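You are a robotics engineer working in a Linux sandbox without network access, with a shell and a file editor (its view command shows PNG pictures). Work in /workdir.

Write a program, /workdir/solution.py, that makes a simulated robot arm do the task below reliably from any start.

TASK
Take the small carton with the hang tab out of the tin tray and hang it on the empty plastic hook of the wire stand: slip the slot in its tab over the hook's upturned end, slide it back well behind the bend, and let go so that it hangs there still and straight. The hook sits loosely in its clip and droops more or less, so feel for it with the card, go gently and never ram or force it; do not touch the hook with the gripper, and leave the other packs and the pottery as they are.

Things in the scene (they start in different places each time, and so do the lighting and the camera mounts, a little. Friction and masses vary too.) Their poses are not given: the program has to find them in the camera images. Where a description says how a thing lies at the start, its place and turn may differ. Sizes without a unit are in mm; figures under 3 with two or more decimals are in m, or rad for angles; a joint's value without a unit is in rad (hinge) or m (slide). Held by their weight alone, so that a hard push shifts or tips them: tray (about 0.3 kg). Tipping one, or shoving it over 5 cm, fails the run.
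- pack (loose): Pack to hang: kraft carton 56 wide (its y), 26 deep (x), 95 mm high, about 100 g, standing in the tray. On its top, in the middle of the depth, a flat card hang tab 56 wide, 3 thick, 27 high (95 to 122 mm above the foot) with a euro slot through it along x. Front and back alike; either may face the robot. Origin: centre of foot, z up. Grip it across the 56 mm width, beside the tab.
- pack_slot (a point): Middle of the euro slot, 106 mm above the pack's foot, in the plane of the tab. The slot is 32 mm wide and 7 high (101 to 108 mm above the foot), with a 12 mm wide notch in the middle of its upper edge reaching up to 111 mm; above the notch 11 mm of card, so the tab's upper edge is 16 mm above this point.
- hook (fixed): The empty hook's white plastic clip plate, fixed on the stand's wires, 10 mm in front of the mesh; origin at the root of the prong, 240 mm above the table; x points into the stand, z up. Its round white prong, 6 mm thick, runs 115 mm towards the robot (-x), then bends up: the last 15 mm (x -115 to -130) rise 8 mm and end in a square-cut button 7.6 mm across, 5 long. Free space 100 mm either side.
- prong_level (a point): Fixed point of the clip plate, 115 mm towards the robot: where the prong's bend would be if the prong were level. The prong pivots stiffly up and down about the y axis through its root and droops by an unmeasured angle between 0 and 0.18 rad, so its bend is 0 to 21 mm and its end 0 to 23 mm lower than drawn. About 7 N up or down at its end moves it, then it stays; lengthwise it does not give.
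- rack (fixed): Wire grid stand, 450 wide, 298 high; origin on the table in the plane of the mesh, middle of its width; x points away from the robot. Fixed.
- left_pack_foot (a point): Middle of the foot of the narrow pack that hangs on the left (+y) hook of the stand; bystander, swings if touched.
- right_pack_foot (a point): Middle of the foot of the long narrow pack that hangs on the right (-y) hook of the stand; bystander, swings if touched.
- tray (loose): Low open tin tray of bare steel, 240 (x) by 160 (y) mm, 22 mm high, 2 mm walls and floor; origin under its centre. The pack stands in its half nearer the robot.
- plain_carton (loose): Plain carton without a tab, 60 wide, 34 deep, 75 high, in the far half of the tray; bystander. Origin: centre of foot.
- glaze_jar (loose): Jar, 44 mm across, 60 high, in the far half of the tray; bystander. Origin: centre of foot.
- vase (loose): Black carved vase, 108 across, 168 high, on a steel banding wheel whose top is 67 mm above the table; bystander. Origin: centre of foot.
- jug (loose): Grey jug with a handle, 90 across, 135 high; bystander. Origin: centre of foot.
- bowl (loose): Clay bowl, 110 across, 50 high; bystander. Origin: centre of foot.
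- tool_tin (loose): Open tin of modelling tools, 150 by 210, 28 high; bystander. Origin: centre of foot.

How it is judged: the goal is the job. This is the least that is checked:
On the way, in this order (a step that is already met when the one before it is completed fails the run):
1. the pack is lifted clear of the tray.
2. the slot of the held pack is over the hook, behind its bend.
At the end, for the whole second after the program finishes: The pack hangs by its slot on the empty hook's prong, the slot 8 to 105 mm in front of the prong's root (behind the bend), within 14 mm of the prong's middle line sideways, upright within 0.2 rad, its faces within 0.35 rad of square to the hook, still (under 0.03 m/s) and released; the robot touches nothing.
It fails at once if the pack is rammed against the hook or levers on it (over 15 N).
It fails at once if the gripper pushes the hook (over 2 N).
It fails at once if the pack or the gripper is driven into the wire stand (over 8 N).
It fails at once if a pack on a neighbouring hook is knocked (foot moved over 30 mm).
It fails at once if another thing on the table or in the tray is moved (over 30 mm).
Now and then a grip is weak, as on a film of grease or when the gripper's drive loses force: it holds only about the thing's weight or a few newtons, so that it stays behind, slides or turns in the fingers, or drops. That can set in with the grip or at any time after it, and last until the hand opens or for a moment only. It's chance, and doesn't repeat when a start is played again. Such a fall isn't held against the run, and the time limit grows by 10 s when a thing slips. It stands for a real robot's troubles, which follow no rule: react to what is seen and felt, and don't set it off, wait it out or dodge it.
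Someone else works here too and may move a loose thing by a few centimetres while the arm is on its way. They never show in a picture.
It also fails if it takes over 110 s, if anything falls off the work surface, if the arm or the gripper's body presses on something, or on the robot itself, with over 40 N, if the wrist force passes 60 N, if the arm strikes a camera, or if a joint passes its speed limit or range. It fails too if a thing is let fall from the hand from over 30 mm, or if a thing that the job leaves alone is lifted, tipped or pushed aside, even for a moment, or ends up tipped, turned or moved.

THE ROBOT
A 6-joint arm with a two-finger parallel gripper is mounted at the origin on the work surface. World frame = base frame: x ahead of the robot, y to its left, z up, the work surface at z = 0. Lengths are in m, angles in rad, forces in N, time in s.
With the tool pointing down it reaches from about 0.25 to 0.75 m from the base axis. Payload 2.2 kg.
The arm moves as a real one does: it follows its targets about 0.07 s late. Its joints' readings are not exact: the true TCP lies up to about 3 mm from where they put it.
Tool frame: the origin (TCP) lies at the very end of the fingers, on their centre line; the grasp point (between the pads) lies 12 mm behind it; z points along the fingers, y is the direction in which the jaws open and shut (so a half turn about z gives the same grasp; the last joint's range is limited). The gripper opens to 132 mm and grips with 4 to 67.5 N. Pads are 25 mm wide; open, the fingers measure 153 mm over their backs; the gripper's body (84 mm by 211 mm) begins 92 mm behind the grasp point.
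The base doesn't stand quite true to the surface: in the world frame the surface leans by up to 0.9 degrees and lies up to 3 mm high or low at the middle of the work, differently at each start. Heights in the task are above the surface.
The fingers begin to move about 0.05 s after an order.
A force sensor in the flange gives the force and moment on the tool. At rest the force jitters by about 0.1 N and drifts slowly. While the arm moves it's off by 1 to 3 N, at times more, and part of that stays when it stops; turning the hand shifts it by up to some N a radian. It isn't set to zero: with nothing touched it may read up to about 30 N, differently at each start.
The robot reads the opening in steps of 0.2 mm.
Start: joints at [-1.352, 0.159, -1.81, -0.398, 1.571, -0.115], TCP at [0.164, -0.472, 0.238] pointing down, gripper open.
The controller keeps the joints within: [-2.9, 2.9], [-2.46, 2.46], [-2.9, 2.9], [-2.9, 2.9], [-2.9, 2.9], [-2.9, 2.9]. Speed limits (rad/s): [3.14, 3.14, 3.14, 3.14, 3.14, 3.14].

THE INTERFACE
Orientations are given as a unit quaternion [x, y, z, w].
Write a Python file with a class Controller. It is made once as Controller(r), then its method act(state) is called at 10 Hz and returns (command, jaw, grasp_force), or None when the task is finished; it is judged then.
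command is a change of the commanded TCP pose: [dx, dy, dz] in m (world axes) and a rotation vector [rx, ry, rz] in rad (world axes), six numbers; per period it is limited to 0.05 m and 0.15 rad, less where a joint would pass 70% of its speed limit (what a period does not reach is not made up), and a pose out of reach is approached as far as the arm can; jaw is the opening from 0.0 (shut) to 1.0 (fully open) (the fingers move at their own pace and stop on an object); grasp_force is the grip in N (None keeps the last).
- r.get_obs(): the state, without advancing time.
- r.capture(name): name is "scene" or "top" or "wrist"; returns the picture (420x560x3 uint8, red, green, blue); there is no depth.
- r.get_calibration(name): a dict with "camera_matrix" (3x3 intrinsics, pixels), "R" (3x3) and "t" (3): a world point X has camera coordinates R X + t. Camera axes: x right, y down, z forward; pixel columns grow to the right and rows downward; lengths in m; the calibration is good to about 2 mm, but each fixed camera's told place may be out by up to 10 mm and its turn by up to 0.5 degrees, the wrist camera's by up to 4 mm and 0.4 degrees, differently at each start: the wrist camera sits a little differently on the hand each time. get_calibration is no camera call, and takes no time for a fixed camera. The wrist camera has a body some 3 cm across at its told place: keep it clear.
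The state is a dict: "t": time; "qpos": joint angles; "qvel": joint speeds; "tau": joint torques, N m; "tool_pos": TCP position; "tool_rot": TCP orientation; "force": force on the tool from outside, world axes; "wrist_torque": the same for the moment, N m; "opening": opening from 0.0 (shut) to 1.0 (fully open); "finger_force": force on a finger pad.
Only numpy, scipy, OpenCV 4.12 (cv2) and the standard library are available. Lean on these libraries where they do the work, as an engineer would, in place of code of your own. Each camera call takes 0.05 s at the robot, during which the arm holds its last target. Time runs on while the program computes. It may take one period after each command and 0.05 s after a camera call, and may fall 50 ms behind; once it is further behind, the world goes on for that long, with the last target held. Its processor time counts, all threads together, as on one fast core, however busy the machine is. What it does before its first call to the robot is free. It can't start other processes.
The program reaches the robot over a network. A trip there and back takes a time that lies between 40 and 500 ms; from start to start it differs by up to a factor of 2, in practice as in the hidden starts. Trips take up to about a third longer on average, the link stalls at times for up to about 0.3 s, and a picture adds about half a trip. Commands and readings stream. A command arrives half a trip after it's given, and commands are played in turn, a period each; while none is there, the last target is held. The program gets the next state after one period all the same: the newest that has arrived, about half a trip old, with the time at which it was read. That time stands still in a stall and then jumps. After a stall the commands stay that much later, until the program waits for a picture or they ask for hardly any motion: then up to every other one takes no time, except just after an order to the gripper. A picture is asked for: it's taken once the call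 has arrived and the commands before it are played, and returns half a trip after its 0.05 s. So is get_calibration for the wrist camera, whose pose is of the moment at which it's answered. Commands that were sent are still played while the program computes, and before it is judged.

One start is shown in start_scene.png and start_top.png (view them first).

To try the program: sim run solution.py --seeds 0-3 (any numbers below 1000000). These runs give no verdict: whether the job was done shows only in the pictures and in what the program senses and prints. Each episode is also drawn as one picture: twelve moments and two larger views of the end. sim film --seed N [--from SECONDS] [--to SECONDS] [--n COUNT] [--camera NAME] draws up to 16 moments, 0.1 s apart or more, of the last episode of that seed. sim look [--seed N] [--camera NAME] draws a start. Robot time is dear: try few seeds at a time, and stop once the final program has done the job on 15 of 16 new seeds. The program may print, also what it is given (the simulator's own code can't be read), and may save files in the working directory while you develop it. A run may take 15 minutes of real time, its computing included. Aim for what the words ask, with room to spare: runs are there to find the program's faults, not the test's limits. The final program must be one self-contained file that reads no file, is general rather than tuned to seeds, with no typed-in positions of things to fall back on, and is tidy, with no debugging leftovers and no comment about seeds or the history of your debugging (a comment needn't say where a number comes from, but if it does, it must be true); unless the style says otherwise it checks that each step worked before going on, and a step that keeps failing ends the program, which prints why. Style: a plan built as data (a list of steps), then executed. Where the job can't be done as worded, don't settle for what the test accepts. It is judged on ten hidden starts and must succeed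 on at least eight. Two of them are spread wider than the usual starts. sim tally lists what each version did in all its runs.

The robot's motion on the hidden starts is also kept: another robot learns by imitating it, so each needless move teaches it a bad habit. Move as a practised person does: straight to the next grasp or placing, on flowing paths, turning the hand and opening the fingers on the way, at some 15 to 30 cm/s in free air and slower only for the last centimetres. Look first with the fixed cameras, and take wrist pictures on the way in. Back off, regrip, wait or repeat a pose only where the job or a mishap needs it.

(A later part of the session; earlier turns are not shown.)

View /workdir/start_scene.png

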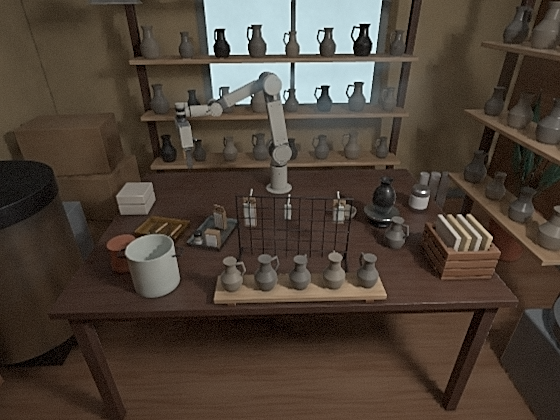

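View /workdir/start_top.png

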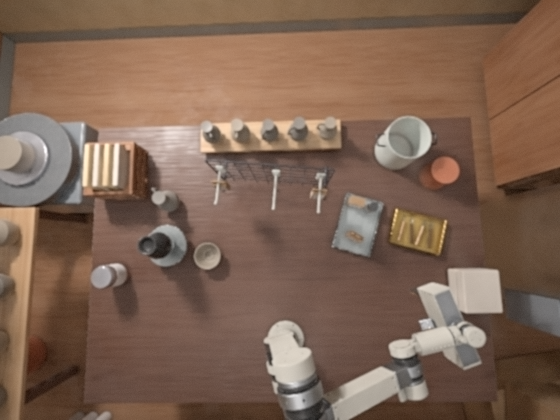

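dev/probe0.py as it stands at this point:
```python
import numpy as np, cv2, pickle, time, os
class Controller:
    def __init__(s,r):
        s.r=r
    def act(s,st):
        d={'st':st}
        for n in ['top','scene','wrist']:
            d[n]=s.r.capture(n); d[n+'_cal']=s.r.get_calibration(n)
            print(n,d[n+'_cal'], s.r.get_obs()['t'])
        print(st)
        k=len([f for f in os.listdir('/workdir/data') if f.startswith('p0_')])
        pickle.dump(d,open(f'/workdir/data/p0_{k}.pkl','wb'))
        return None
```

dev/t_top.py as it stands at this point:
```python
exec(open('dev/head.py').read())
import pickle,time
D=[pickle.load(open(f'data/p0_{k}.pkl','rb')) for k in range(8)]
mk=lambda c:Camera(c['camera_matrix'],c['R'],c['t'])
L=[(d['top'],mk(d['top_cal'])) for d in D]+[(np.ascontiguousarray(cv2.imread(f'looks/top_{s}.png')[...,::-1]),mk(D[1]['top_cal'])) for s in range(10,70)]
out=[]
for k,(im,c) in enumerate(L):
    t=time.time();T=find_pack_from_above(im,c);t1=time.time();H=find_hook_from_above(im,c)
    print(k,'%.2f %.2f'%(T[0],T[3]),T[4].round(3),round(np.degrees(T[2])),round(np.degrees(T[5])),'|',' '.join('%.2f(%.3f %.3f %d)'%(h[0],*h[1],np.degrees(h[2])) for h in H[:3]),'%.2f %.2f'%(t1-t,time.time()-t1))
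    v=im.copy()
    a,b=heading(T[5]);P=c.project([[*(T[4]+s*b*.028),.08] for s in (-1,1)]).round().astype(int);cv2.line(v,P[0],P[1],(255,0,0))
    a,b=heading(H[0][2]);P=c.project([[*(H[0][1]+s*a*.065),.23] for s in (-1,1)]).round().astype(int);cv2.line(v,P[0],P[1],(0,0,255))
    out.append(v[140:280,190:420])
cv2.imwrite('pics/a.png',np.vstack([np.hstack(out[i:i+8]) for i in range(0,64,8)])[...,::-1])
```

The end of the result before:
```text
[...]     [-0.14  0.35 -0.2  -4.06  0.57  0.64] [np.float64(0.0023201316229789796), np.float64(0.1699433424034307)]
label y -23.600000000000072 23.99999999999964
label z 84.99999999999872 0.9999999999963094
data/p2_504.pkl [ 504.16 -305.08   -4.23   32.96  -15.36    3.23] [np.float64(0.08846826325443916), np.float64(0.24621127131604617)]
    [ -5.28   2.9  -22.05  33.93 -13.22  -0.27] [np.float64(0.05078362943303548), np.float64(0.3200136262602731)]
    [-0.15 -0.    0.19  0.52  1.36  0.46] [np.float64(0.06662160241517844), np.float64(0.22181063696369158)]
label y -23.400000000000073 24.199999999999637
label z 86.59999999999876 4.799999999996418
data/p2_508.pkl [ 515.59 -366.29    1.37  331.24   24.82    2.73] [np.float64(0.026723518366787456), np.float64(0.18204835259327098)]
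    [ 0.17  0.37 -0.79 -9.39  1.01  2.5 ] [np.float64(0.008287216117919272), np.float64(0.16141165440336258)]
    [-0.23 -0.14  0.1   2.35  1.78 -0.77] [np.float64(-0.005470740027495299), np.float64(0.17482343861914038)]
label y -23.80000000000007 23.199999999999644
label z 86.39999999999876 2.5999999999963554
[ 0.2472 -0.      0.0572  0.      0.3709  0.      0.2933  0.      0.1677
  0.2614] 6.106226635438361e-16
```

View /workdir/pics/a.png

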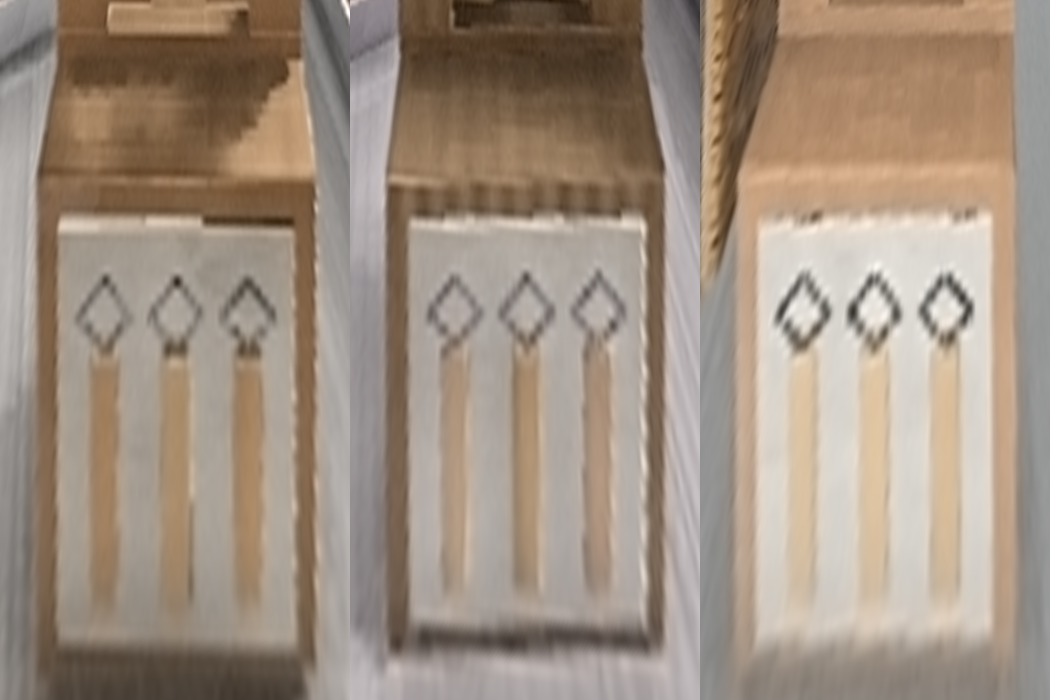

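```bash
cd /workdir; cat > solution.py <<'E'
"""Take the tabbed carton out of the tray and hang it on the empty hook of the wire stand.

The top camera finds the pack and the hook roughly. The wrist camera then measures both by fitting
their outlines, so that the error of its mounting cancels between the two. The card is leaned square
to the hook's upturned end and eased over it while the wrist force is watched.

Poses are 4x4 matrices; lengths in m, angles in rad, forces in N. The job itself is PLAN, at the end.
"""
import itertools
from collections import namedtuple

import cv2
import numpy as np
from scipy import ndimage, optimize
from scipy.spatial.transform import Rotation

MM = 0.001
PERIOD = 0.1
MAX_OPENING = 0.132

PACK_WIDTH = 0.056
SLOT_HEIGHT = 0.106      # above the pack's foot
TRAY_FLOOR = 0.002
UPTURN = np.arctan2(8, 15)
END_LENGTH = 0.0195      # from the button's face to the bend
PRONG_LENGTH = 0.115     # from the bend to the root

GRIP_BELOW_SLOT = 0.040  # of the fingertips
GRIP_FORCE = 15.0
JAW_WIDE = 0.096
JAW_RELEASE = 0.080
FAST = 0.25


class Failure(Exception):
    """A step did not work. `resume` names the step to go on from; None ends the program."""

    def __init__(self, why, resume=None):
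        super().__init__(why)
        self.resume = resume


# ---------------------------------------------------------------- geometry

def pose(position=(0, 0, 0), yaw=0.0, pitch=0.0, roll=0.0):
    return pose_from(position, Rotation.from_euler("ZYX", [yaw, pitch, roll]))


def pose_from(position, rotation):
    matrix = np.eye(4)
    matrix[:3, :3], matrix[:3, 3] = rotation.as_matrix(), position
    return matrix


def rotation_of(matrix):
    return Rotation.from_matrix(matrix[:3, :3])


def yaw_of(matrix):
    """Heading of a frame, taken from its y axis so that pitching does not affect it."""
    return np.arctan2(-matrix[0, 1], matrix[1, 1])


def transform(matrix, points):
    return np.asarray(points) @ matrix[:3, :3].T + matrix[:3, 3]


def unit(vectors):
    return vectors / np.linalg.norm(vectors, axis=-1, keepdims=True)


def heading(yaw):
    """Level unit vectors along and across a heading."""
    return np.array([np.cos(yaw), np.sin(yaw)]), np.array([-np.sin(yaw), np.cos(yaw)])


def lattice(*axes):
    return np.stack(np.meshgrid(*axes, indexing="ij"), -1)


def span(reach, step):
    return np.arange(-round(reach / step), round(reach / step) + 1) * step


inverse = np.linalg.inv
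POINT_DOWN = pose(roll=np.pi)


class View:
    """A picture and the camera that took it. `clear` marks the pixels that the hand does not cover."""

    def __init__(self, image, intrinsics, camera_pose):
        self.image = image.astype(np.float32)
        self.eye = camera_pose[:3, 3]
        self.projection = np.asarray(intrinsics) @ inverse(camera_pose)[:3]
        self.clear = np.ones(image.shape[:2], np.float32)

    def project(self, points):
        pixels = transform(self.projection, points)
        return pixels[..., :2] / pixels[..., 2:]

    def cover(self, corners):
        cv2.fillConvexPoly(self.clear, cv2.convexHull(self.project(corners).astype(np.int32)), 0)


def camera_pose(calibration):
    return inverse(pose_from(calibration["t"], Rotation.from_matrix(calibration["R"])))


def sample(image, pixels):
    """Values at a 2-D array of pixel positions; zero outside the image."""
    return cv2.remap(image, pixels.astype(np.float32), None, cv2.INTER_LINEAR)


# ---------------------------------------------------------------- finding things from above

CELL = 0.004
TABLE = lattice(np.arange(0.2, 0.88, CELL), np.arange(-0.66, 0.66, CELL))


def plan_view(view, height):
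    """The picture laid out over TABLE as if all it shows were at the given height."""
    return sample(view.image, view.project(np.dstack([TABLE, np.full(TABLE.shape[:2], height)])))


def warmth(colours):
    return (colours[..., 0] - colours[..., 2]) / (colours.sum(-1) + 30)


def rectangle(offsets, yaw, length, width, aside=0.0):
    along, across = heading(yaw)
    inside = np.minimum(length / 2 - abs(offsets @ along), width / 2 - abs(offsets @ across - aside))
    return np.clip(inside / CELL + 0.5, 0, 1).astype(np.float32)


def mean_over(values, window):
    return cv2.filter2D(values, -1, window / window.sum(), borderType=cv2.BORDER_REPLICATE)


def best_turn(score, yaws):
    """For each cell, the best score(yaw) and the yaw that gives it."""
    scores = np.array([score(yaw) for yaw in yaws])
    return scores.max(0), yaws[scores.argmax(0)]


def rectangle_contrast(values, length, width, rim):
    """For each cell, how much a rectangle centred there stands out from its rim, and its yaw."""
    reach = span(np.hypot(length, width) / 2 + 1.5 * rim, CELL)
    offsets = lattice(reach, reach)

    def score(yaw):
        inner = rectangle(offsets, yaw, length, width)
        return mean_over(values, inner) - mean_over(values, rectangle(offsets, yaw, length + 2 * rim, width + 2 * rim) - inner)

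    return best_turn(score, np.radians(np.arange(-90, 90, 7.5)))


def peaks(score, yaw, floor, spacing):
    at = (score == ndimage.maximum_filter(score, round(spacing / CELL))) & (score > floor)
    return list(zip(score[at], TABLE[at], yaw[at]))


def spot_pack(view):
    """Rough pose of the pack: the kraft oblong in the near half of a grey tray with a carton in its far half."""
    floor = warmth(plan_view(view, 0.01))
    wood = np.median(floor)
    grey = np.clip((0.75 * wood - floor) / (0.5 * wood), 0, 1)
    kraft, kraft_yaw = rectangle_contrast(np.clip(warmth(plan_view(view, 0.08)) / wood, 0, 1.2), 0.028, 0.064, 0.012)
    found = []
    for score, centre, yaw in peaks(*rectangle_contrast(grey, 0.24, 0.16, 0.025), 0.25, 0.1):
        outward = heading(yaw)[0] * np.sign(heading(yaw)[0] @ centre)
        near = kraft * rectangle(TABLE - (centre - 0.05 * outward), yaw, 0.11, 0.13)
        far = kraft * rectangle(TABLE - (centre + 0.08 * outward), yaw, 0.09, 0.15)
        at = np.unravel_index(near.argmax(), near.shape)
        if 0.28 < np.linalg.norm(TABLE[at]) < 0.76:
            found.append((score ** 2 * near.max() * far.max(), pose([*TABLE[at], TRAY_FLOOR + SLOT_HEIGHT], kraft_yaw[at])))
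    if not found:
        raise Failure("no tray with a pack in the top picture", "survey")
    return max(found, key=lambda entry: entry[0])[1]


def spot_hook(view):
    """Rough pose of the empty hook: the middle one of three white bars side by side."""
    height, droop = 0.235, 0.09
    white = np.log(plan_view(view, height).min(-1) + 10)
    offsets = lattice(span(0.07, CELL), span(0.07, CELL))

    def score(yaw):
        left, bar, right = (mean_over(white, rectangle(offsets, yaw, 0.13, 0.006, aside)) for aside in (0.015, 0, -0.015))
        return bar - np.maximum(left, right)

    bars = sorted(peaks(*best_turn(score, np.radians(span(30, 3))), 0.1, 0.075), key=lambda bar: bar[1][1])
    rows = []
    for right, (strength, centre, yaw), left in itertools.combinations(bars, 3):
        along, across = heading(yaw)
        to_left, to_right = left[1] - centre, right[1] - centre
        spaced = min(to_left @ across, -to_right @ across) > 0.1 and 0.3 < (to_left - to_right) @ across < 0.45
        if spaced and max(abs(to_left @ along), abs(to_right @ along)) < 0.05:
            rows.append((left[0] * strength * right[0], pose([*(centre - 0.068 * along), height], yaw, -droop)))
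    if not rows:
        raise Failure("no row of three hooks in the top picture", "survey")
    return max(rows, key=lambda entry: entry[0])[1]


# ---------------------------------------------------------------- fitting outlines in wrist pictures
#
# A model gives outline(eye): points on the edges seen from `eye`, their normals, which point away from
# the side that is high in the model's feature(image), and the sign of the step in blue along the normal
# (0 where that depends on the background). All in the model's own frame.

def box_edges(low, high, spacing):
    """Points along the edges of a box, and the edges' directions."""
    points, directions = [], []
    for axis in range(3):
        axes = [sorted({low[i], high[i]}) for i in range(3)]
        axes[axis] = np.arange(low[axis] + 0.7 * spacing, high[axis] - spacing / 2, spacing)
        points.append(lattice(*axes).reshape(-1, 3))
        directions.append(np.tile(np.eye(3)[axis], (len(points[-1]), 1)))
    return np.vstack(points), np.vstack(directions)


class PackModel:
    """Carton, tab and a white label on either face. Origin in the middle of the slot."""

    BOXES = np.array([[[-13, -28, 0], [13, 28, 95]], [[-1.5, -28, 95], [1.5, 28, 122]]]) * MM - [0, 0, SLOT_HEIGHT]
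    LABEL = np.array([[13.4, -23.8, 5], [13.4, 23.8, 86.5]]) * MM - [0, 0, SLOT_HEIGHT]
    EDGES = [np.vstack(part) for part in zip(*(box_edges(*box, 2 * MM) for box in BOXES))]
    LABEL_EDGES = box_edges(*LABEL, 3 * MM)

    @staticmethod
    def feature(image):
        """Yellowness, in which kraft exceeds the tray, the table and the label."""
        return (image[..., 1] - image[..., 2]) / (image.sum(-1) + 30) / 0.05

    @classmethod
    def is_hit(cls, eye, rays):
        to_faces = (cls.BOXES[:, :, None] - eye) / rays
        return (to_faces.min(1).max(-1) < to_faces.max(1).min(-1)).any(0)

    @classmethod
    def outline(cls, eye):
        points, directions = cls.EDGES
        normals = unit(np.cross(directions, points - eye))
        ahead, behind = (cls.is_hit(eye, points - eye + side * 0.05 * MM * normals) for side in (1, -1))
        rim = ahead != behind
        points, normals = points[rim], np.where(ahead[:, None], -normals, normals)[rim]
        blue = np.zeros(len(points))
        if abs(eye[0]) > 0.04:
            label, directions = cls.LABEL_EDGES
            inward = np.cross(directions, [1, 0, 0])
            inward *= np.sign(((cls.LABEL.mean(0) - label) * inward).sum(1))[:, None]
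            label = label * [np.sign(eye[0]), 1, 1]
            across = unit(np.cross(directions, label - eye))
            across *= np.sign((across * inward).sum(1))[:, None]
            points, normals, blue = np.vstack([points, label]), np.vstack([normals, across]), np.r_[blue, np.ones(len(label))]
        return points, normals, blue


class HookModel:
    """Button, upturned end and prong. Origin in the button's face, x along the prong towards its root."""

    END_AXIS = np.array([np.cos(UPTURN), 0, -np.sin(UPTURN)])
    BEND = END_LENGTH * END_AXIS
    BUTTON_RADIUS, PRONG_RADIUS = 3.8 * MM, 3 * MM

    @staticmethod
    def feature(image):
        return image[..., 2] / 40

    @classmethod
    def outline(cls, eye):
        points, normals = [], []
        for start, axis, stations, radius in ((0, cls.END_AXIS, np.linspace(1, 4, 5), cls.BUTTON_RADIUS),
                                              (0, cls.END_AXIS, np.linspace(7, 17.5, 12), cls.PRONG_RADIUS),
                                              (cls.BEND, np.array([1.0, 0, 0]), np.linspace(3, 80, 36), cls.PRONG_RADIUS)):
            centres = start + stations[:, None] * MM * axis
            sideways = unit(np.cross(axis, centres - eye))
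            points += [centres + radius * sideways, centres - radius * sideways]
            normals += [sideways, -sideways]
        sideways = unit(np.cross(cls.END_AXIS, eye))
        angles = np.linspace(-0.9, 0.9, 13)[:, None]
        points.append(cls.BUTTON_RADIUS * (np.cos(angles) * np.cross(sideways, cls.END_AXIS) + np.sin(angles) * sideways))
        normals.append(np.tile(-cls.END_AXIS, (len(angles), 1)))
        points = np.vstack(points)
        return points, np.vstack(normals), -np.ones(len(points))


def search(model, views, candidates, shifts, depth=1.5 * MM):
    """The candidate pose, moved by one of the shifts (world axes), whose outline has the most contrast."""
    features = [cv2.GaussianBlur(model.feature(view.image), (0, 0), 1.0) for view in views]
    shifts = shifts.reshape(-1, 1, 3)
    best_score, best = -np.inf, None
    for candidate in candidates:
        score = 0
        for view, feature in zip(views, features):
            points, normals, _ = model.outline(transform(inverse(candidate), view.eye))
            points, normals = points[::3], normals[::3]
            inner, outer = (transform(candidate, points + side * depth * normals) for side in (-1, 1))
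            across = view.project(outer) - view.project(inner)
            pixels = view.project(inner + shifts)
            contrast = np.clip(sample(feature, pixels) - sample(feature, pixels + across), -1, 1)
            score = score + (contrast * sample(view.clear, pixels) * sample(view.clear, pixels + across)).mean(1) / len(views)
        if score.max() > best_score:
            best_score, best = score.max(), pose(shifts[score.argmax(), 0]) @ candidate
    return best, best_score


def match_edges(model, view, placed, reach):
    """Outline points, the strongest edge within `reach` pixels of each, its normal, and how many were looked for."""
    points, normals, blue = model.outline(transform(inverse(placed), view.eye))
    pixels = view.project(transform(placed, points))
    normals = unit(view.project(transform(placed, points + 0.1 * MM * normals)) - pixels)
    step, margin = 0.25, 6
    offsets = span(reach + margin * step, step)
    lines = pixels[:, None] + offsets[:, None] * normals[:, None]
    visible = sample(view.clear, lines).min(1) > 0.99
    slope = ndimage.gaussian_filter1d(sample(view.image, lines), 2.5, axis=1, order=1) / step
    strength = np.where(blue[:, None] == 0, np.linalg.norm(slope, axis=-1) / np.sqrt(3), blue[:, None] * slope[..., 2])
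    peak = strength[:, margin:-margin].argmax(1) + margin
    before, top, after = (strength[np.arange(len(peak)), peak + k] for k in (-1, 0, 1))
    offset = offsets[peak] + step * 0.5 * (before - after) / np.minimum(before - 2 * top + after, -1e-6)
    good = visible & (top > 4) & (top >= before) & (top >= after)
    return points[good], (pixels + offset[:, None] * normals)[good], normals[good], visible.sum()


def refine(model, views, start, sigma, prior=None, reaches=(4, 3, 2, 1.5)):
    """Fit the outline to the pictures' edges; returns the pose and the share of the outline that matches.

    `sigma` is the uncertainty of the prior pose in its own frame: three shifts, then three turns.
    """
    prior = start if prior is None else prior
    sigma = np.asarray(sigma, float)

    def placed(x):
        return prior @ pose_from(x[:3] * sigma[:3], Rotation.from_rotvec(x[3:] * sigma[3:]))

    def misses(x):
        at = placed(x)
        return np.concatenate([((view.project(transform(at, points)) - edges) * normals).sum(1)
                               for view, (points, edges, normals, _) in zip(views, matches)])

    def residuals(x):
        miss = misses(x) / (0.3 * reach)
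        return np.r_[0.4 * reach * np.sign(miss) * np.sqrt(np.log1p(miss ** 2)), x]

    offset = inverse(prior) @ start
    x = np.r_[offset[:3, 3], rotation_of(offset).as_rotvec()] / sigma
    for reach in reaches:
        matches = [match_edges(model, view, placed(x), reach) for view in views]
        x = optimize.least_squares(residuals, x, method="lm", xtol=1e-3, ftol=1e-4).x
    return placed(x), (abs(misses(x)) < 0.8).sum() / max(sum(match[3] for match in matches), 20)


def locate_standing_pack(view, guess, reach):
    """The upright pack, within `reach` of where it was thought to be."""
    found = guess
    for shift, turn in (((reach, 3 * MM), (0.6, 0.12)), ((9 * MM, 1.5 * MM), (0.16, 0.04))):
        found, _ = search(PackModel, [view], [found @ pose(yaw=yaw) for yaw in span(*turn)],
                          lattice(span(*shift), span(*shift), [0.0]))
    return refine(PackModel, [view], found, [0.01, 0.01, 0.004, 0.008, 0.008, 0.1])


# ---------------------------------------------------------------- the arm

def smooth_path(poses, speeds, turn_rate, blend):
    """One pose per period through the given poses, with corners, start and stop rounded over `blend` seconds."""
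    first = rotation_of(poses[0])
    knots = np.array([np.r_[p[:3, 3], (rotation_of(p) * first.inv()).as_rotvec()] for p in poses])
    legs = np.diff(knots, axis=0)
    durations = np.maximum(np.linalg.norm(legs[:, :3], axis=1) / speeds, np.linalg.norm(legs[:, 3:], axis=1) / turn_rate)
    times = np.r_[0, np.cumsum(durations + 1e-6)]
    fine = 10
    periods = int(np.ceil((times[-1] + blend) / PERIOD))
    clock = np.linspace(-blend / 2, times[-1] + blend / 2, periods * fine + 1)
    track = np.column_stack([np.interp(clock, times, column) for column in knots.T])
    window = np.hanning(2 * int(blend / 2 / (clock[1] - clock[0])) + 1)
    track = ndimage.convolve1d(track, window / window.sum(), axis=0, mode="nearest")
    return [pose_from(row[:3], Rotation.from_rotvec(row[3:]) * first) for row in track[fine::fine]]


class Arm:
    """Motions are generators that yield one command per period; `state` is renewed between them."""

    FINGER = lattice([-0.0125, 0.0125], [0, 0.014], [-0.1, 0]).reshape(-1, 3)
    BODY = lattice([-0.042, 0.046], [-0.105, 0.105], [-0.105, -0.104]).reshape(-1, 3)

    def __init__(self, robot):
        self.robot = robot
        self.state = robot.get_obs()
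        self.target = self.tool
        self.jaw, self.grip_force = MAX_OPENING, GRIP_FORCE
        self.intrinsics = self.mount = None

    @property
    def tool(self):
        return pose_from(self.state["tool_pos"], Rotation.from_quat(self.state["tool_rot"]))

    @property
    def opening(self):
        return self.state["opening"] * MAX_OPENING

    @property
    def force(self):
        return np.asarray(self.state["force"])

    def command(self, target):
        change = np.r_[target[:3, 3] - self.target[:3, 3], (rotation_of(target) * rotation_of(self.target).inv()).as_rotvec()]
        self.target = target
        return change, self.jaw / MAX_OPENING, self.grip_force

    def hold(self, periods):
        for _ in range(periods):
            yield self.command(self.target)

    def path(self, poses, speeds=FAST, turn_rate=0.9, blend=0.6):
        return smooth_path([self.target, *poses], np.asarray(speeds), turn_rate, blend)

    def move(self, poses, speeds=FAST, **shape):
        for target in self.path(poses, speeds, **shape):
            yield self.command(target)

    def top_view(self):
        calibration = self.robot.get_calibration("top")
        return View(self.robot.capture("top"), calibration["camera_matrix"], camera_pose(calibration))

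    def read_mount(self):
        calibration = self.robot.get_calibration("wrist")
        self.state = self.robot.get_obs()
        self.intrinsics, self.mount = calibration["camera_matrix"], inverse(self.tool) @ camera_pose(calibration)

    def look(self, settle=2):
        """A wrist picture, taken once the arm has caught up with its target."""
        yield from self.hold(settle)
        image = self.robot.capture("wrist")
        self.state = self.robot.get_obs()
        view = View(image, self.intrinsics, self.tool @ self.mount)
        view.cover(transform(self.tool, self.BODY))
        for side in (1, -1):
            view.cover(transform(self.tool, (self.FINGER + [0, self.opening / 2, 0]) * [1, side, 1]))
        return view


# ---------------------------------------------------------------- the job

class Job:
    """The steps. `pack` and `hook` are poses in the world, `grip` is the pack's pose in the tool frame."""

    LEAN = 0.40

    def __init__(self, arm):
        self.arm = arm
        self.pack = self.hook = self.grip = None
        self.pack_views, self.hook_views = [], []

    def grasp_pose(self, back=0.0, up=0.0):
        return pose(self.pack[:3, 3], yaw_of(self.pack)) @ pose([-back, 0, up - GRIP_BELOW_SLOT]) @ POINT_DOWN

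    def tool_for(self, slot, lean):
        """The tool pose that puts the slot at a point of the hook's frame, the card leaning towards the stand."""
        return pose(transform(self.hook, slot), yaw_of(self.hook), lean) @ inverse(self.grip)

    def before_button(self, gap, aside=0.0, up=0.0):
        return self.tool_for(-gap * HookModel.END_AXIS + [0, aside, up], self.LEAN)

    def survey(self):
        view = self.arm.top_view()
        self.arm.read_mount()
        self.pack, self.hook = spot_pack(view), spot_hook(view)
        yield from ()

    def approach_pack(self):
        self.arm.jaw = JAW_WIDE
        yield from self.arm.move([self.grasp_pose(back=0.02, up=0.095)])
        view = yield from self.arm.look(1)
        self.pack, match = locate_standing_pack(view, self.pack, 0.06)
        self.note("hover", match, self.pack)
        if match < 0.35:
            raise Failure("the pack is not to be seen under the hand", "survey")
        self.pack_views = [view]

    def straddle_pack(self):
        yield from self.arm.move([self.grasp_pose(up=0.068), self.grasp_pose()], [0.15, 0.13], blend=0.5)
        view = yield from self.arm.look()
        found, _ = search(PackModel, [view], [self.pack], lattice(span(4 * MM, MM), span(4 * MM, MM), span(6 * MM, 2 * MM)))
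        self.pack, match = refine(PackModel, [view], found, [0.01, 0.01, 0.005, 0.008, 0.008, 0.1], self.pack)
        self.note("low", match, self.pack)
        if match < 0.35:
            raise Failure("the pack is not between the fingers", "approach pack")
        self.grip = inverse(self.arm.tool) @ self.pack

    def close(self):
        arm = self.arm
        arm.jaw = 0.0
        for _ in range(25):
            yield from arm.hold(1)
            if arm.state["finger_force"] > 2 and arm.opening < PACK_WIDTH + 3 * MM or arm.opening < PACK_WIDTH - 6 * MM:
                break
        if abs(arm.opening - PACK_WIDTH) > 3 * MM:
            raise Failure(f"the fingers closed to {arm.opening / MM:.0f} mm, not on the pack's width")
        x, _, z = self.grip[:3, 3]
        lean = rotation_of(POINT_DOWN @ self.grip).as_euler("ZYX")[1]
        self.grip = pose([x, 0, z]) @ POINT_DOWN @ pose(pitch=lean)

    def check_grip(self, view):
        expected = self.arm.tool @ self.grip
        found, _ = search(PackModel, [view], [expected], lattice([0.0], span(6 * MM, MM), [0.0]) @ expected[:3, :3].T)
        free, fmatch = refine(PackModel, [view], found, [0.005, 0.005, 0.005, 0.008, 0.05, 0.008], expected)
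        found, match = refine(PackModel, [view], found, [0.3 * MM, 0.005, 0.1 * MM, 0.008, 0.01, 0.008], expected)
        self.note("grip", match, inverse(expected) @ found)
        self.note("free", fmatch, inverse(expected) @ free)
        self.grip = inverse(self.arm.tool) @ found

    def carry(self):
        arm = self.arm
        side = np.sign(transform(inverse(self.hook), self.pack[:3, 3])[1])
        sighting = self.before_button(0.05, aside=side * 0.085)
        lifted = pose([0, 0, 0.09]) @ arm.target
        abreast = self.before_button(0.075, aside=side * 0.2)
        yield from arm.move([lifted, abreast, sighting], [0.18, FAST, FAST])
        view = yield from arm.look()
        self.check_grip(view)
        found, _ = search(HookModel, [view], [self.hook @ pose(yaw=yaw) for yaw in span(0.06, 0.06)],
                          lattice(span(0.033, 1.5 * MM), span(0.03, 1.5 * MM), [0.0]))
        self.hook, match = refine(HookModel, [view], found, [0.01, 0.01, 0.008, 0.005, 0.06, 0.04], self.hook)
        self.note("hookA", match, self.hook)
        if match < 0.4:
            raise Failure("the hook is not to be seen from the side")
        self.hook_views = [view]

    def face_hook(self):
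        yield from self.arm.move([self.before_button(0.024)], 0.15)
        view = yield from self.arm.look(3)
        self.check_grip(view)
        views = [self.hook_views[0], view]
        sight_line = unit(self.hook[:3, 3] - views[0].eye)
        found, _ = search(HookModel, views, [self.hook @ pose(yaw=yaw) for yaw in span(0.04, 0.02)],
                          span(0.03, MM)[:, None] * sight_line)
        self.hook, match = refine(HookModel, views, found, [0.01, 0.01, 0.01, 0.005, 0.08, 0.06], reaches=(6, 4, 3, 2, 1.5))
        self.note("hookB", match, self.hook)
        if match < 0.4:
            raise Failure("the hook is not to be seen from the front")

    def line_up(self):
        arm = self.arm
        yield from arm.move([self.before_button(0.014), self.before_button(0.007)], [0.04, 0.02], blend=0.4)
        view = yield from arm.look(3)
        self.check_grip(view)
        ray = unit(self.hook[:3, 3] - view.eye)
        old = self.hook
        found, match = refine(HookModel, [view], self.hook, [0.002, 0.002, 0.002, 0.001, 0.001, 0.01])
        shift = found[:3, 3] - self.hook[:3, 3]
        self.hook = pose(shift - (shift @ ray) * ray) @ self.hook
        self.note("hookC", match, inverse(old) @ self.hook)
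        self.sag = arm.target[:3, 3] - arm.tool[:3, 3]

    def thread(self):
        arm = self.arm
        rest = arm.force
        for target in arm.path([pose(self.sag) @ self.before_button(gap) for gap in (0.004, -0.009)], 0.006, blend=0.3):
            yield arm.command(target)
            if np.linalg.norm(arm.force - rest) > 2.5:
                yield from arm.move([self.before_button(0.007)], 0.03, blend=0.2)
                raise Failure("the card met the button")

    def slide(self):
        arm = self.arm
        rest = arm.force
        stations = [(HookModel.BEND, 0.25), (HookModel.BEND + [0.03, 0, 0], 0.0), (HookModel.BEND + [0.053, 0, -0.5 * MM], 0.0)]
        for target in arm.path([pose(self.sag) @ self.tool_for(*station) for station in stations], [0.012, 0.022, 0.03], blend=0.4):
            yield arm.command(target)
            if np.linalg.norm(arm.force - rest) > 6:
                raise Failure("the card binds on the prong")
        view = yield from arm.look()
        self.check_grip(view)

    def release(self):
        arm = self.arm
        self.pack = arm.tool @ self.grip
        arm.jaw = JAW_RELEASE
        for _ in range(20):
            yield from arm.hold(1)
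            if arm.opening > PACK_WIDTH + 8 * MM:
                break
        along = np.r_[heading(yaw_of(self.hook))[0], 0]
        yield from arm.move([pose(-0.02 * along + [0, 0, 0.08]) @ arm.target], 0.15)
        view = yield from arm.look()

    def note(self, name, match, p):
        print(name, round(self.arm.state["t"], 1), round(match, 2), (p[:3, 3] * 1e3).round(1), rotation_of(p).as_euler("ZYX").round(3))


Step = namedtuple("Step", "name action tries")

PLAN = [
    Step("survey", Job.survey, 3),
    Step("approach pack", Job.approach_pack, 3),
    Step("straddle pack", Job.straddle_pack, 3),
    Step("close", Job.close, 3),
    Step("carry", Job.carry, 3),
    Step("face hook", Job.face_hook, 3),
    Step("line up", Job.line_up, 3),
    Step("thread", Job.thread, 3),
    Step("slide", Job.slide, 3),
    Step("release", Job.release, 3),
]


def execute(plan, job):
    names = [step.name for step in plan]
    failures = dict.fromkeys(names, 0)
    index = 0
    while index < len(plan):
        step = plan[index]
        try:
            yield from step.action(job)
            index += 1
        except Failure as failure:
            failures[step.name] += 1
            if failure.resume is None or failures[step.name] >= step.tries:
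                print(f"Stopped at '{step.name}': {failure}.")
                return
            print(f"'{step.name}': {failure}; going on from '{failure.resume}'.")
            index = names.index(failure.resume)
    print("The pack hangs on the hook.")


class Controller:
    def __init__(self, robot):
        self.arm = Arm(robot)
        self.commands = execute(PLAN, Job(self.arm))

    def act(self, state):
        self.arm.state = state
        return next(self.commands, None)
E
cat > dev/wrap.py <<'E'

import pickle, os
_LOG={'states':[],'pics':[],'steps':[]}
class _R:
    def __init__(s,r): s.r=r
    def get_obs(s): return s.r.get_obs()
    def get_calibration(s,n):
        c=s.r.get_calibration(n);_LOG['cal_'+n]=c;return c
    def capture(s,n):
        im=s.r.capture(n);_LOG['pics'].append((n,_LOG.get('step'),im,s.r.get_obs(),_J and (_J[0].pack,_J[0].hook,_J[0].grip)));return im
_J=[]
def _wrap(st):
    def f(job):
        _LOG['step']=st.name;_J[:]=[job];yield from st.action(job)
    return st._replace(action=f)
#EXTRA
PLAN=[_wrap(s) for s in PLAN]
_C=Controller
class Controller(_C):
    def __init__(s,r): super().__init__(_R(r))
    def act(s,st):
        try: c=super().act(st)
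        except Exception:
            import traceback;traceback.print_exc();c=None
        j=_J[0]
        _LOG['states'].append((_LOG['step'],st,s.arm.target,j.hook,j.grip))
        if c is None:
            _LOG['mount']=s.arm.mount;_LOG['K']=s.arm.intrinsics
            k='%05d'%(abs(_LOG['cal_top']['t'][0])*1e7%1e5);print('log',k)
            pickle.dump(_LOG,open(f'/workdir/data/r_{k}.pkl','wb'))
        return c
E
cat > dev/run.sh <<'E'
#!/bin/bash
# usage: run.sh seeds [extra.py]
cd /workdir
python3 - "$2" <<'P'
import sys
w=open('dev/wrap.py').read()
if sys.argv[1]: w=w.replace('#EXTRA',open(sys.argv[1]).read())
open('dev/logged.py','w').write(open('solution.py').read()+w)
P
sim run dev/logged.py --seeds $1
E
chmod +x dev/run.sh
cat > dev/off1.py <<'E'
import sys;sys.path.insert(0,'.')
from solution import *
import pickle,glob,time
np.set_printoptions(suppress=True,linewidth=200)
def sh(n,m,p): print(' ',n,round(m,2),(p[:3,3]*1e3).round(1),rotation_of(p).as_euler('ZYX').round(3))
D=[pickle.load(open(f'data/p0_{k}.pkl','rb')) for k in range(8)]
mk=lambda im,c:View(im,c['camera_matrix'],camera_pose(c))
L=[mk(d['top'],d['top_cal']) for d in D]+[mk(cv2.imread(f'looks/top_{s}.png')[...,::-1],D[1]['top_cal']) for s in range(10,70)]
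if len(sys.argv)>1:
  for k,v in enumerate(L):
    t=time.time();p=spot_pack(v);h=spot_hook(v);print(k,p[:2,3].round(3),round(yaw_of(p),2),h[:2,3].round(3),round(time.time()-t,2))
for f in sorted(glob.glob('data/p2_*')):
    log,pics,P,yaw,H=pickle.load(open(f,'rb'))
    V=[mk(p['im'],p['cal']) for p in pics]
    for d in ([0,0],[.04,.03],[-.03,-.04]):
        t=time.time();p,m=locate_standing_pack(V[0],pose([*(P+d),.108],yaw),.06);sh('hover %.2f'%(time.time()-t),m,p)
    t=time.time();p,m=refine(PackModel,[V[1]],p,[0.01, 0.01, 0.005, 0.008, 0.008, 0.1]);sh('low %.2f'%(time.time()-t),m,p)
E
python3 dev/off1.py 1
```

```text
0 [ 0.508 -0.348] 0.39 [0.552 0.14 ] 0.47
1 [ 0.452 -0.196] -0.65 [0.56  0.124] 0.46
2 [ 0.504 -0.308] -0.0 [0.556 0.036] 0.45
3 [ 0.496 -0.324] -0.0 [0.524 0.184] 0.45
4 [ 0.452 -0.188] -0.65 [0.528 0.18 ] 0.45
5 [ 0.5 -0.2] -0.26 [0.556 0.192] 0.43
6 [ 0.46  -0.168] 0.39 [0.524 0.241] 0.44
7 [ 0.464 -0.372] -0.13 [0.5   0.029] 0.44
8 [ 0.512 -0.232] -0.0 [0.56  0.179] 0.44
9 [ 0.512 -0.296] -0.39 [0.556 0.089] 0.44
10 [ 0.4   -0.344] -0.39 [0.456 0.248] 0.43
11 [ 0.524 -0.272] -0.26 [0.564 0.085] 0.44
12 [ 0.456 -0.348] 0.13 [0.561 0.141] 0.44
13 [ 0.476 -0.328] -0.0 [0.576 0.168] 0.44
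14 [ 0.488 -0.396] -0.0 [0.54  0.168] 0.45
15 [ 0.492 -0.352] 0.13 [0.525 0.099] 0.43
16 [ 0.548 -0.356] -0.26 [0.58 0.04] 0.45
17 [ 0.48  -0.212] -0.52 [0.544 0.072] 0.44
18 [ 0.472 -0.384] 0.39 [0.536 0.148] 0.44
19 [ 0.48  -0.268] -0.39 [0.529 0.194] 0.44
20 [ 0.496 -0.472] 0.52 [0.528 0.012] 0.43
21 [ 0.536 -0.368] -0.13 [0.568 0.144] 0.43
22 [ 0.424 -0.376] -0.0 [0.56 0.08] 0.43
23 [ 0.548 -0.32 ] 0.39 [0.58  0.152] 0.43
24 [ 0.488 -0.328] -0.0 [0.54  0.112] 0.44
25 [ 0.524 -0.256] -0.52 [0.56  0.121] 0.44
26 [ 0.476 -0.364] 0.26 [0.564 0.156] 0.44
27 [ 0.48  -0.424] 0.13 [0.516 0.204] 0.45
28 [ 0.408 -0.24 ] -0.0 [0.508 0.032] 0.44
29 [ 0.5   -0.284] -0.26 [0.541 0.227] 0.43
30 [ 0.456 -0.208] 0.52 [0.58  0.379] 0.44
31 [ 0.528 -0.372] -0.0 [0.576 0.184] 0.43
32 [ 0.404 -0.296] 0.26 [0.508 0.008] 0.45
33 [ 0.388 -0.268] 0.39 [0.5   0.008] 0.44
34 [ 0.4   -0.212] 0.39 [0.488 0.204] 0.45
35 [ 0.504 -0.272] -0.13 [0.54  0.191] 0.45
36 [ 0.496 -0.392] -0.0 [ 0.572 -0.005] 0.45
37 [ 0.528 -0.304] -0.13 [0.565 0.173] 0.45
38 [ 0.52  -0.268] -0.52 [0.544 0.029] 0.43
39 [ 0.576 -0.356] 0.39 [0.604 0.089] 0.43
40 [ 0.46  -0.216] 0.52 [0.552 0.165] 0.42
41 [ 0.508 -0.332] 0.13 [0.56  0.085] 0.44
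42 [ 0.428 -0.256] 0.65 [0.508 0.136] 0.43
43 [ 0.532 -0.368] -0.13 [0.564 0.064] 0.43
44 [ 0.536 -0.364] -0.0 [0.592 0.06 ] 0.43
45 [ 0.476 -0.344] -0.0 [0.537 0.145] 0.44
46 [ 0.496 -0.304] 0.39 [0.568 0.068] 0.43
47 [ 0.508 -0.384] 0.26 [0.552 0.093] 0.44
48 [ 0.476 -0.268] 0.13 [0.552 0.271] 0.44
49 [ 0.5   -0.296] 0.52 [0.533 0.209] 0.45
50 [ 0.5   -0.184] -0.52 [0.544 0.153] 0.44
51 [ 0.476 -0.272] 0.39 [0.572 0.164] 0.45
52 [ 0.508 -0.356] -0.0 [0.54  0.176] 0.46
53 [ 0.488 -0.356] -0.0 [0.585 0.185] 0.46
54 [ 0.536 -0.344] -0.0 [0.58  0.144] 0.46
55 [ 0.48 -0.36] 0.26 [0.52  0.152] 0.47
56 [ 0.448 -0.328] -0.13 [0.508 0.204] 0.45
57 [ 0.448 -0.312] 0.39 [0.54  0.208] 0.47
58 [ 0.472 -0.236] 0.65 [0.54 0.18] 0.47
59 [ 0.384 -0.264] 0.52 [0.525 0.251] 0.48
60 [ 0.536 -0.256] 0.65 [0.557 0.157] 0.47
61 [ 0.468 -0.28 ] -0.26 [0.532 0.121] 0.44
62 [ 0.484 -0.256] 0.52 [0.532 0.121] 0.46
63 [ 0.44  -0.212] -0.52 [0.496 0.137] 0.46
64 [ 0.524 -0.296] -0.13 [0.568 0.076] 0.47
65 [ 0.456 -0.22 ] -0.0 [0.536 0.248] 0.46
66 [ 0.496 -0.252] 0.26 [0.548 0.113] 0.45
67 [ 0.512 -0.236] 0.52 [0.592 0.084] 0.45
  hover 0.13 0.74 [ 441.5 -196.   108. ] [-0.628  0.     0.   ]
  hover 0.12 0.47 [ 442.5 -196.   108. ] [-0.668  0.     0.   ]
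  hover 0.12 0.65 [ 441.5 -195.5  108. ] [-0.668  0.    -0.   ]
  low 0.01 0.34 [ 441.5 -195.5  108. ] [-0.668  0.    -0.   ]
  hover 0.13 0.74 [ 504. -305.  108.] [ 0.08 -0.    0.  ]
  hover 0.11 0.81 [ 503.5 -305.   108. ] [ 0.04 -0.    0.  ]
  hover 0.11 0.59 [ 504.  -304.5  108. ] [ 0.04  0.   -0.  ]
  low 0.01 0.47 [ 504.  -304.5  108. ] [ 0.04 -0.   -0.  ]
  hover 0.12 0.7 [ 517. -366.  108.] [0.299 0.    0.   ]
  hover 0.09 0.57 [ 518. -366.  108.] [0.299 0.    0.   ]
  hover 0.12 0.47 [ 518.5 -365.5  108. ] [0.339 0.    0.   ]
  low 0.01 0.42 [ 518.5 -365.5  108. ] [ 0.339  0.    -0.   ]
```

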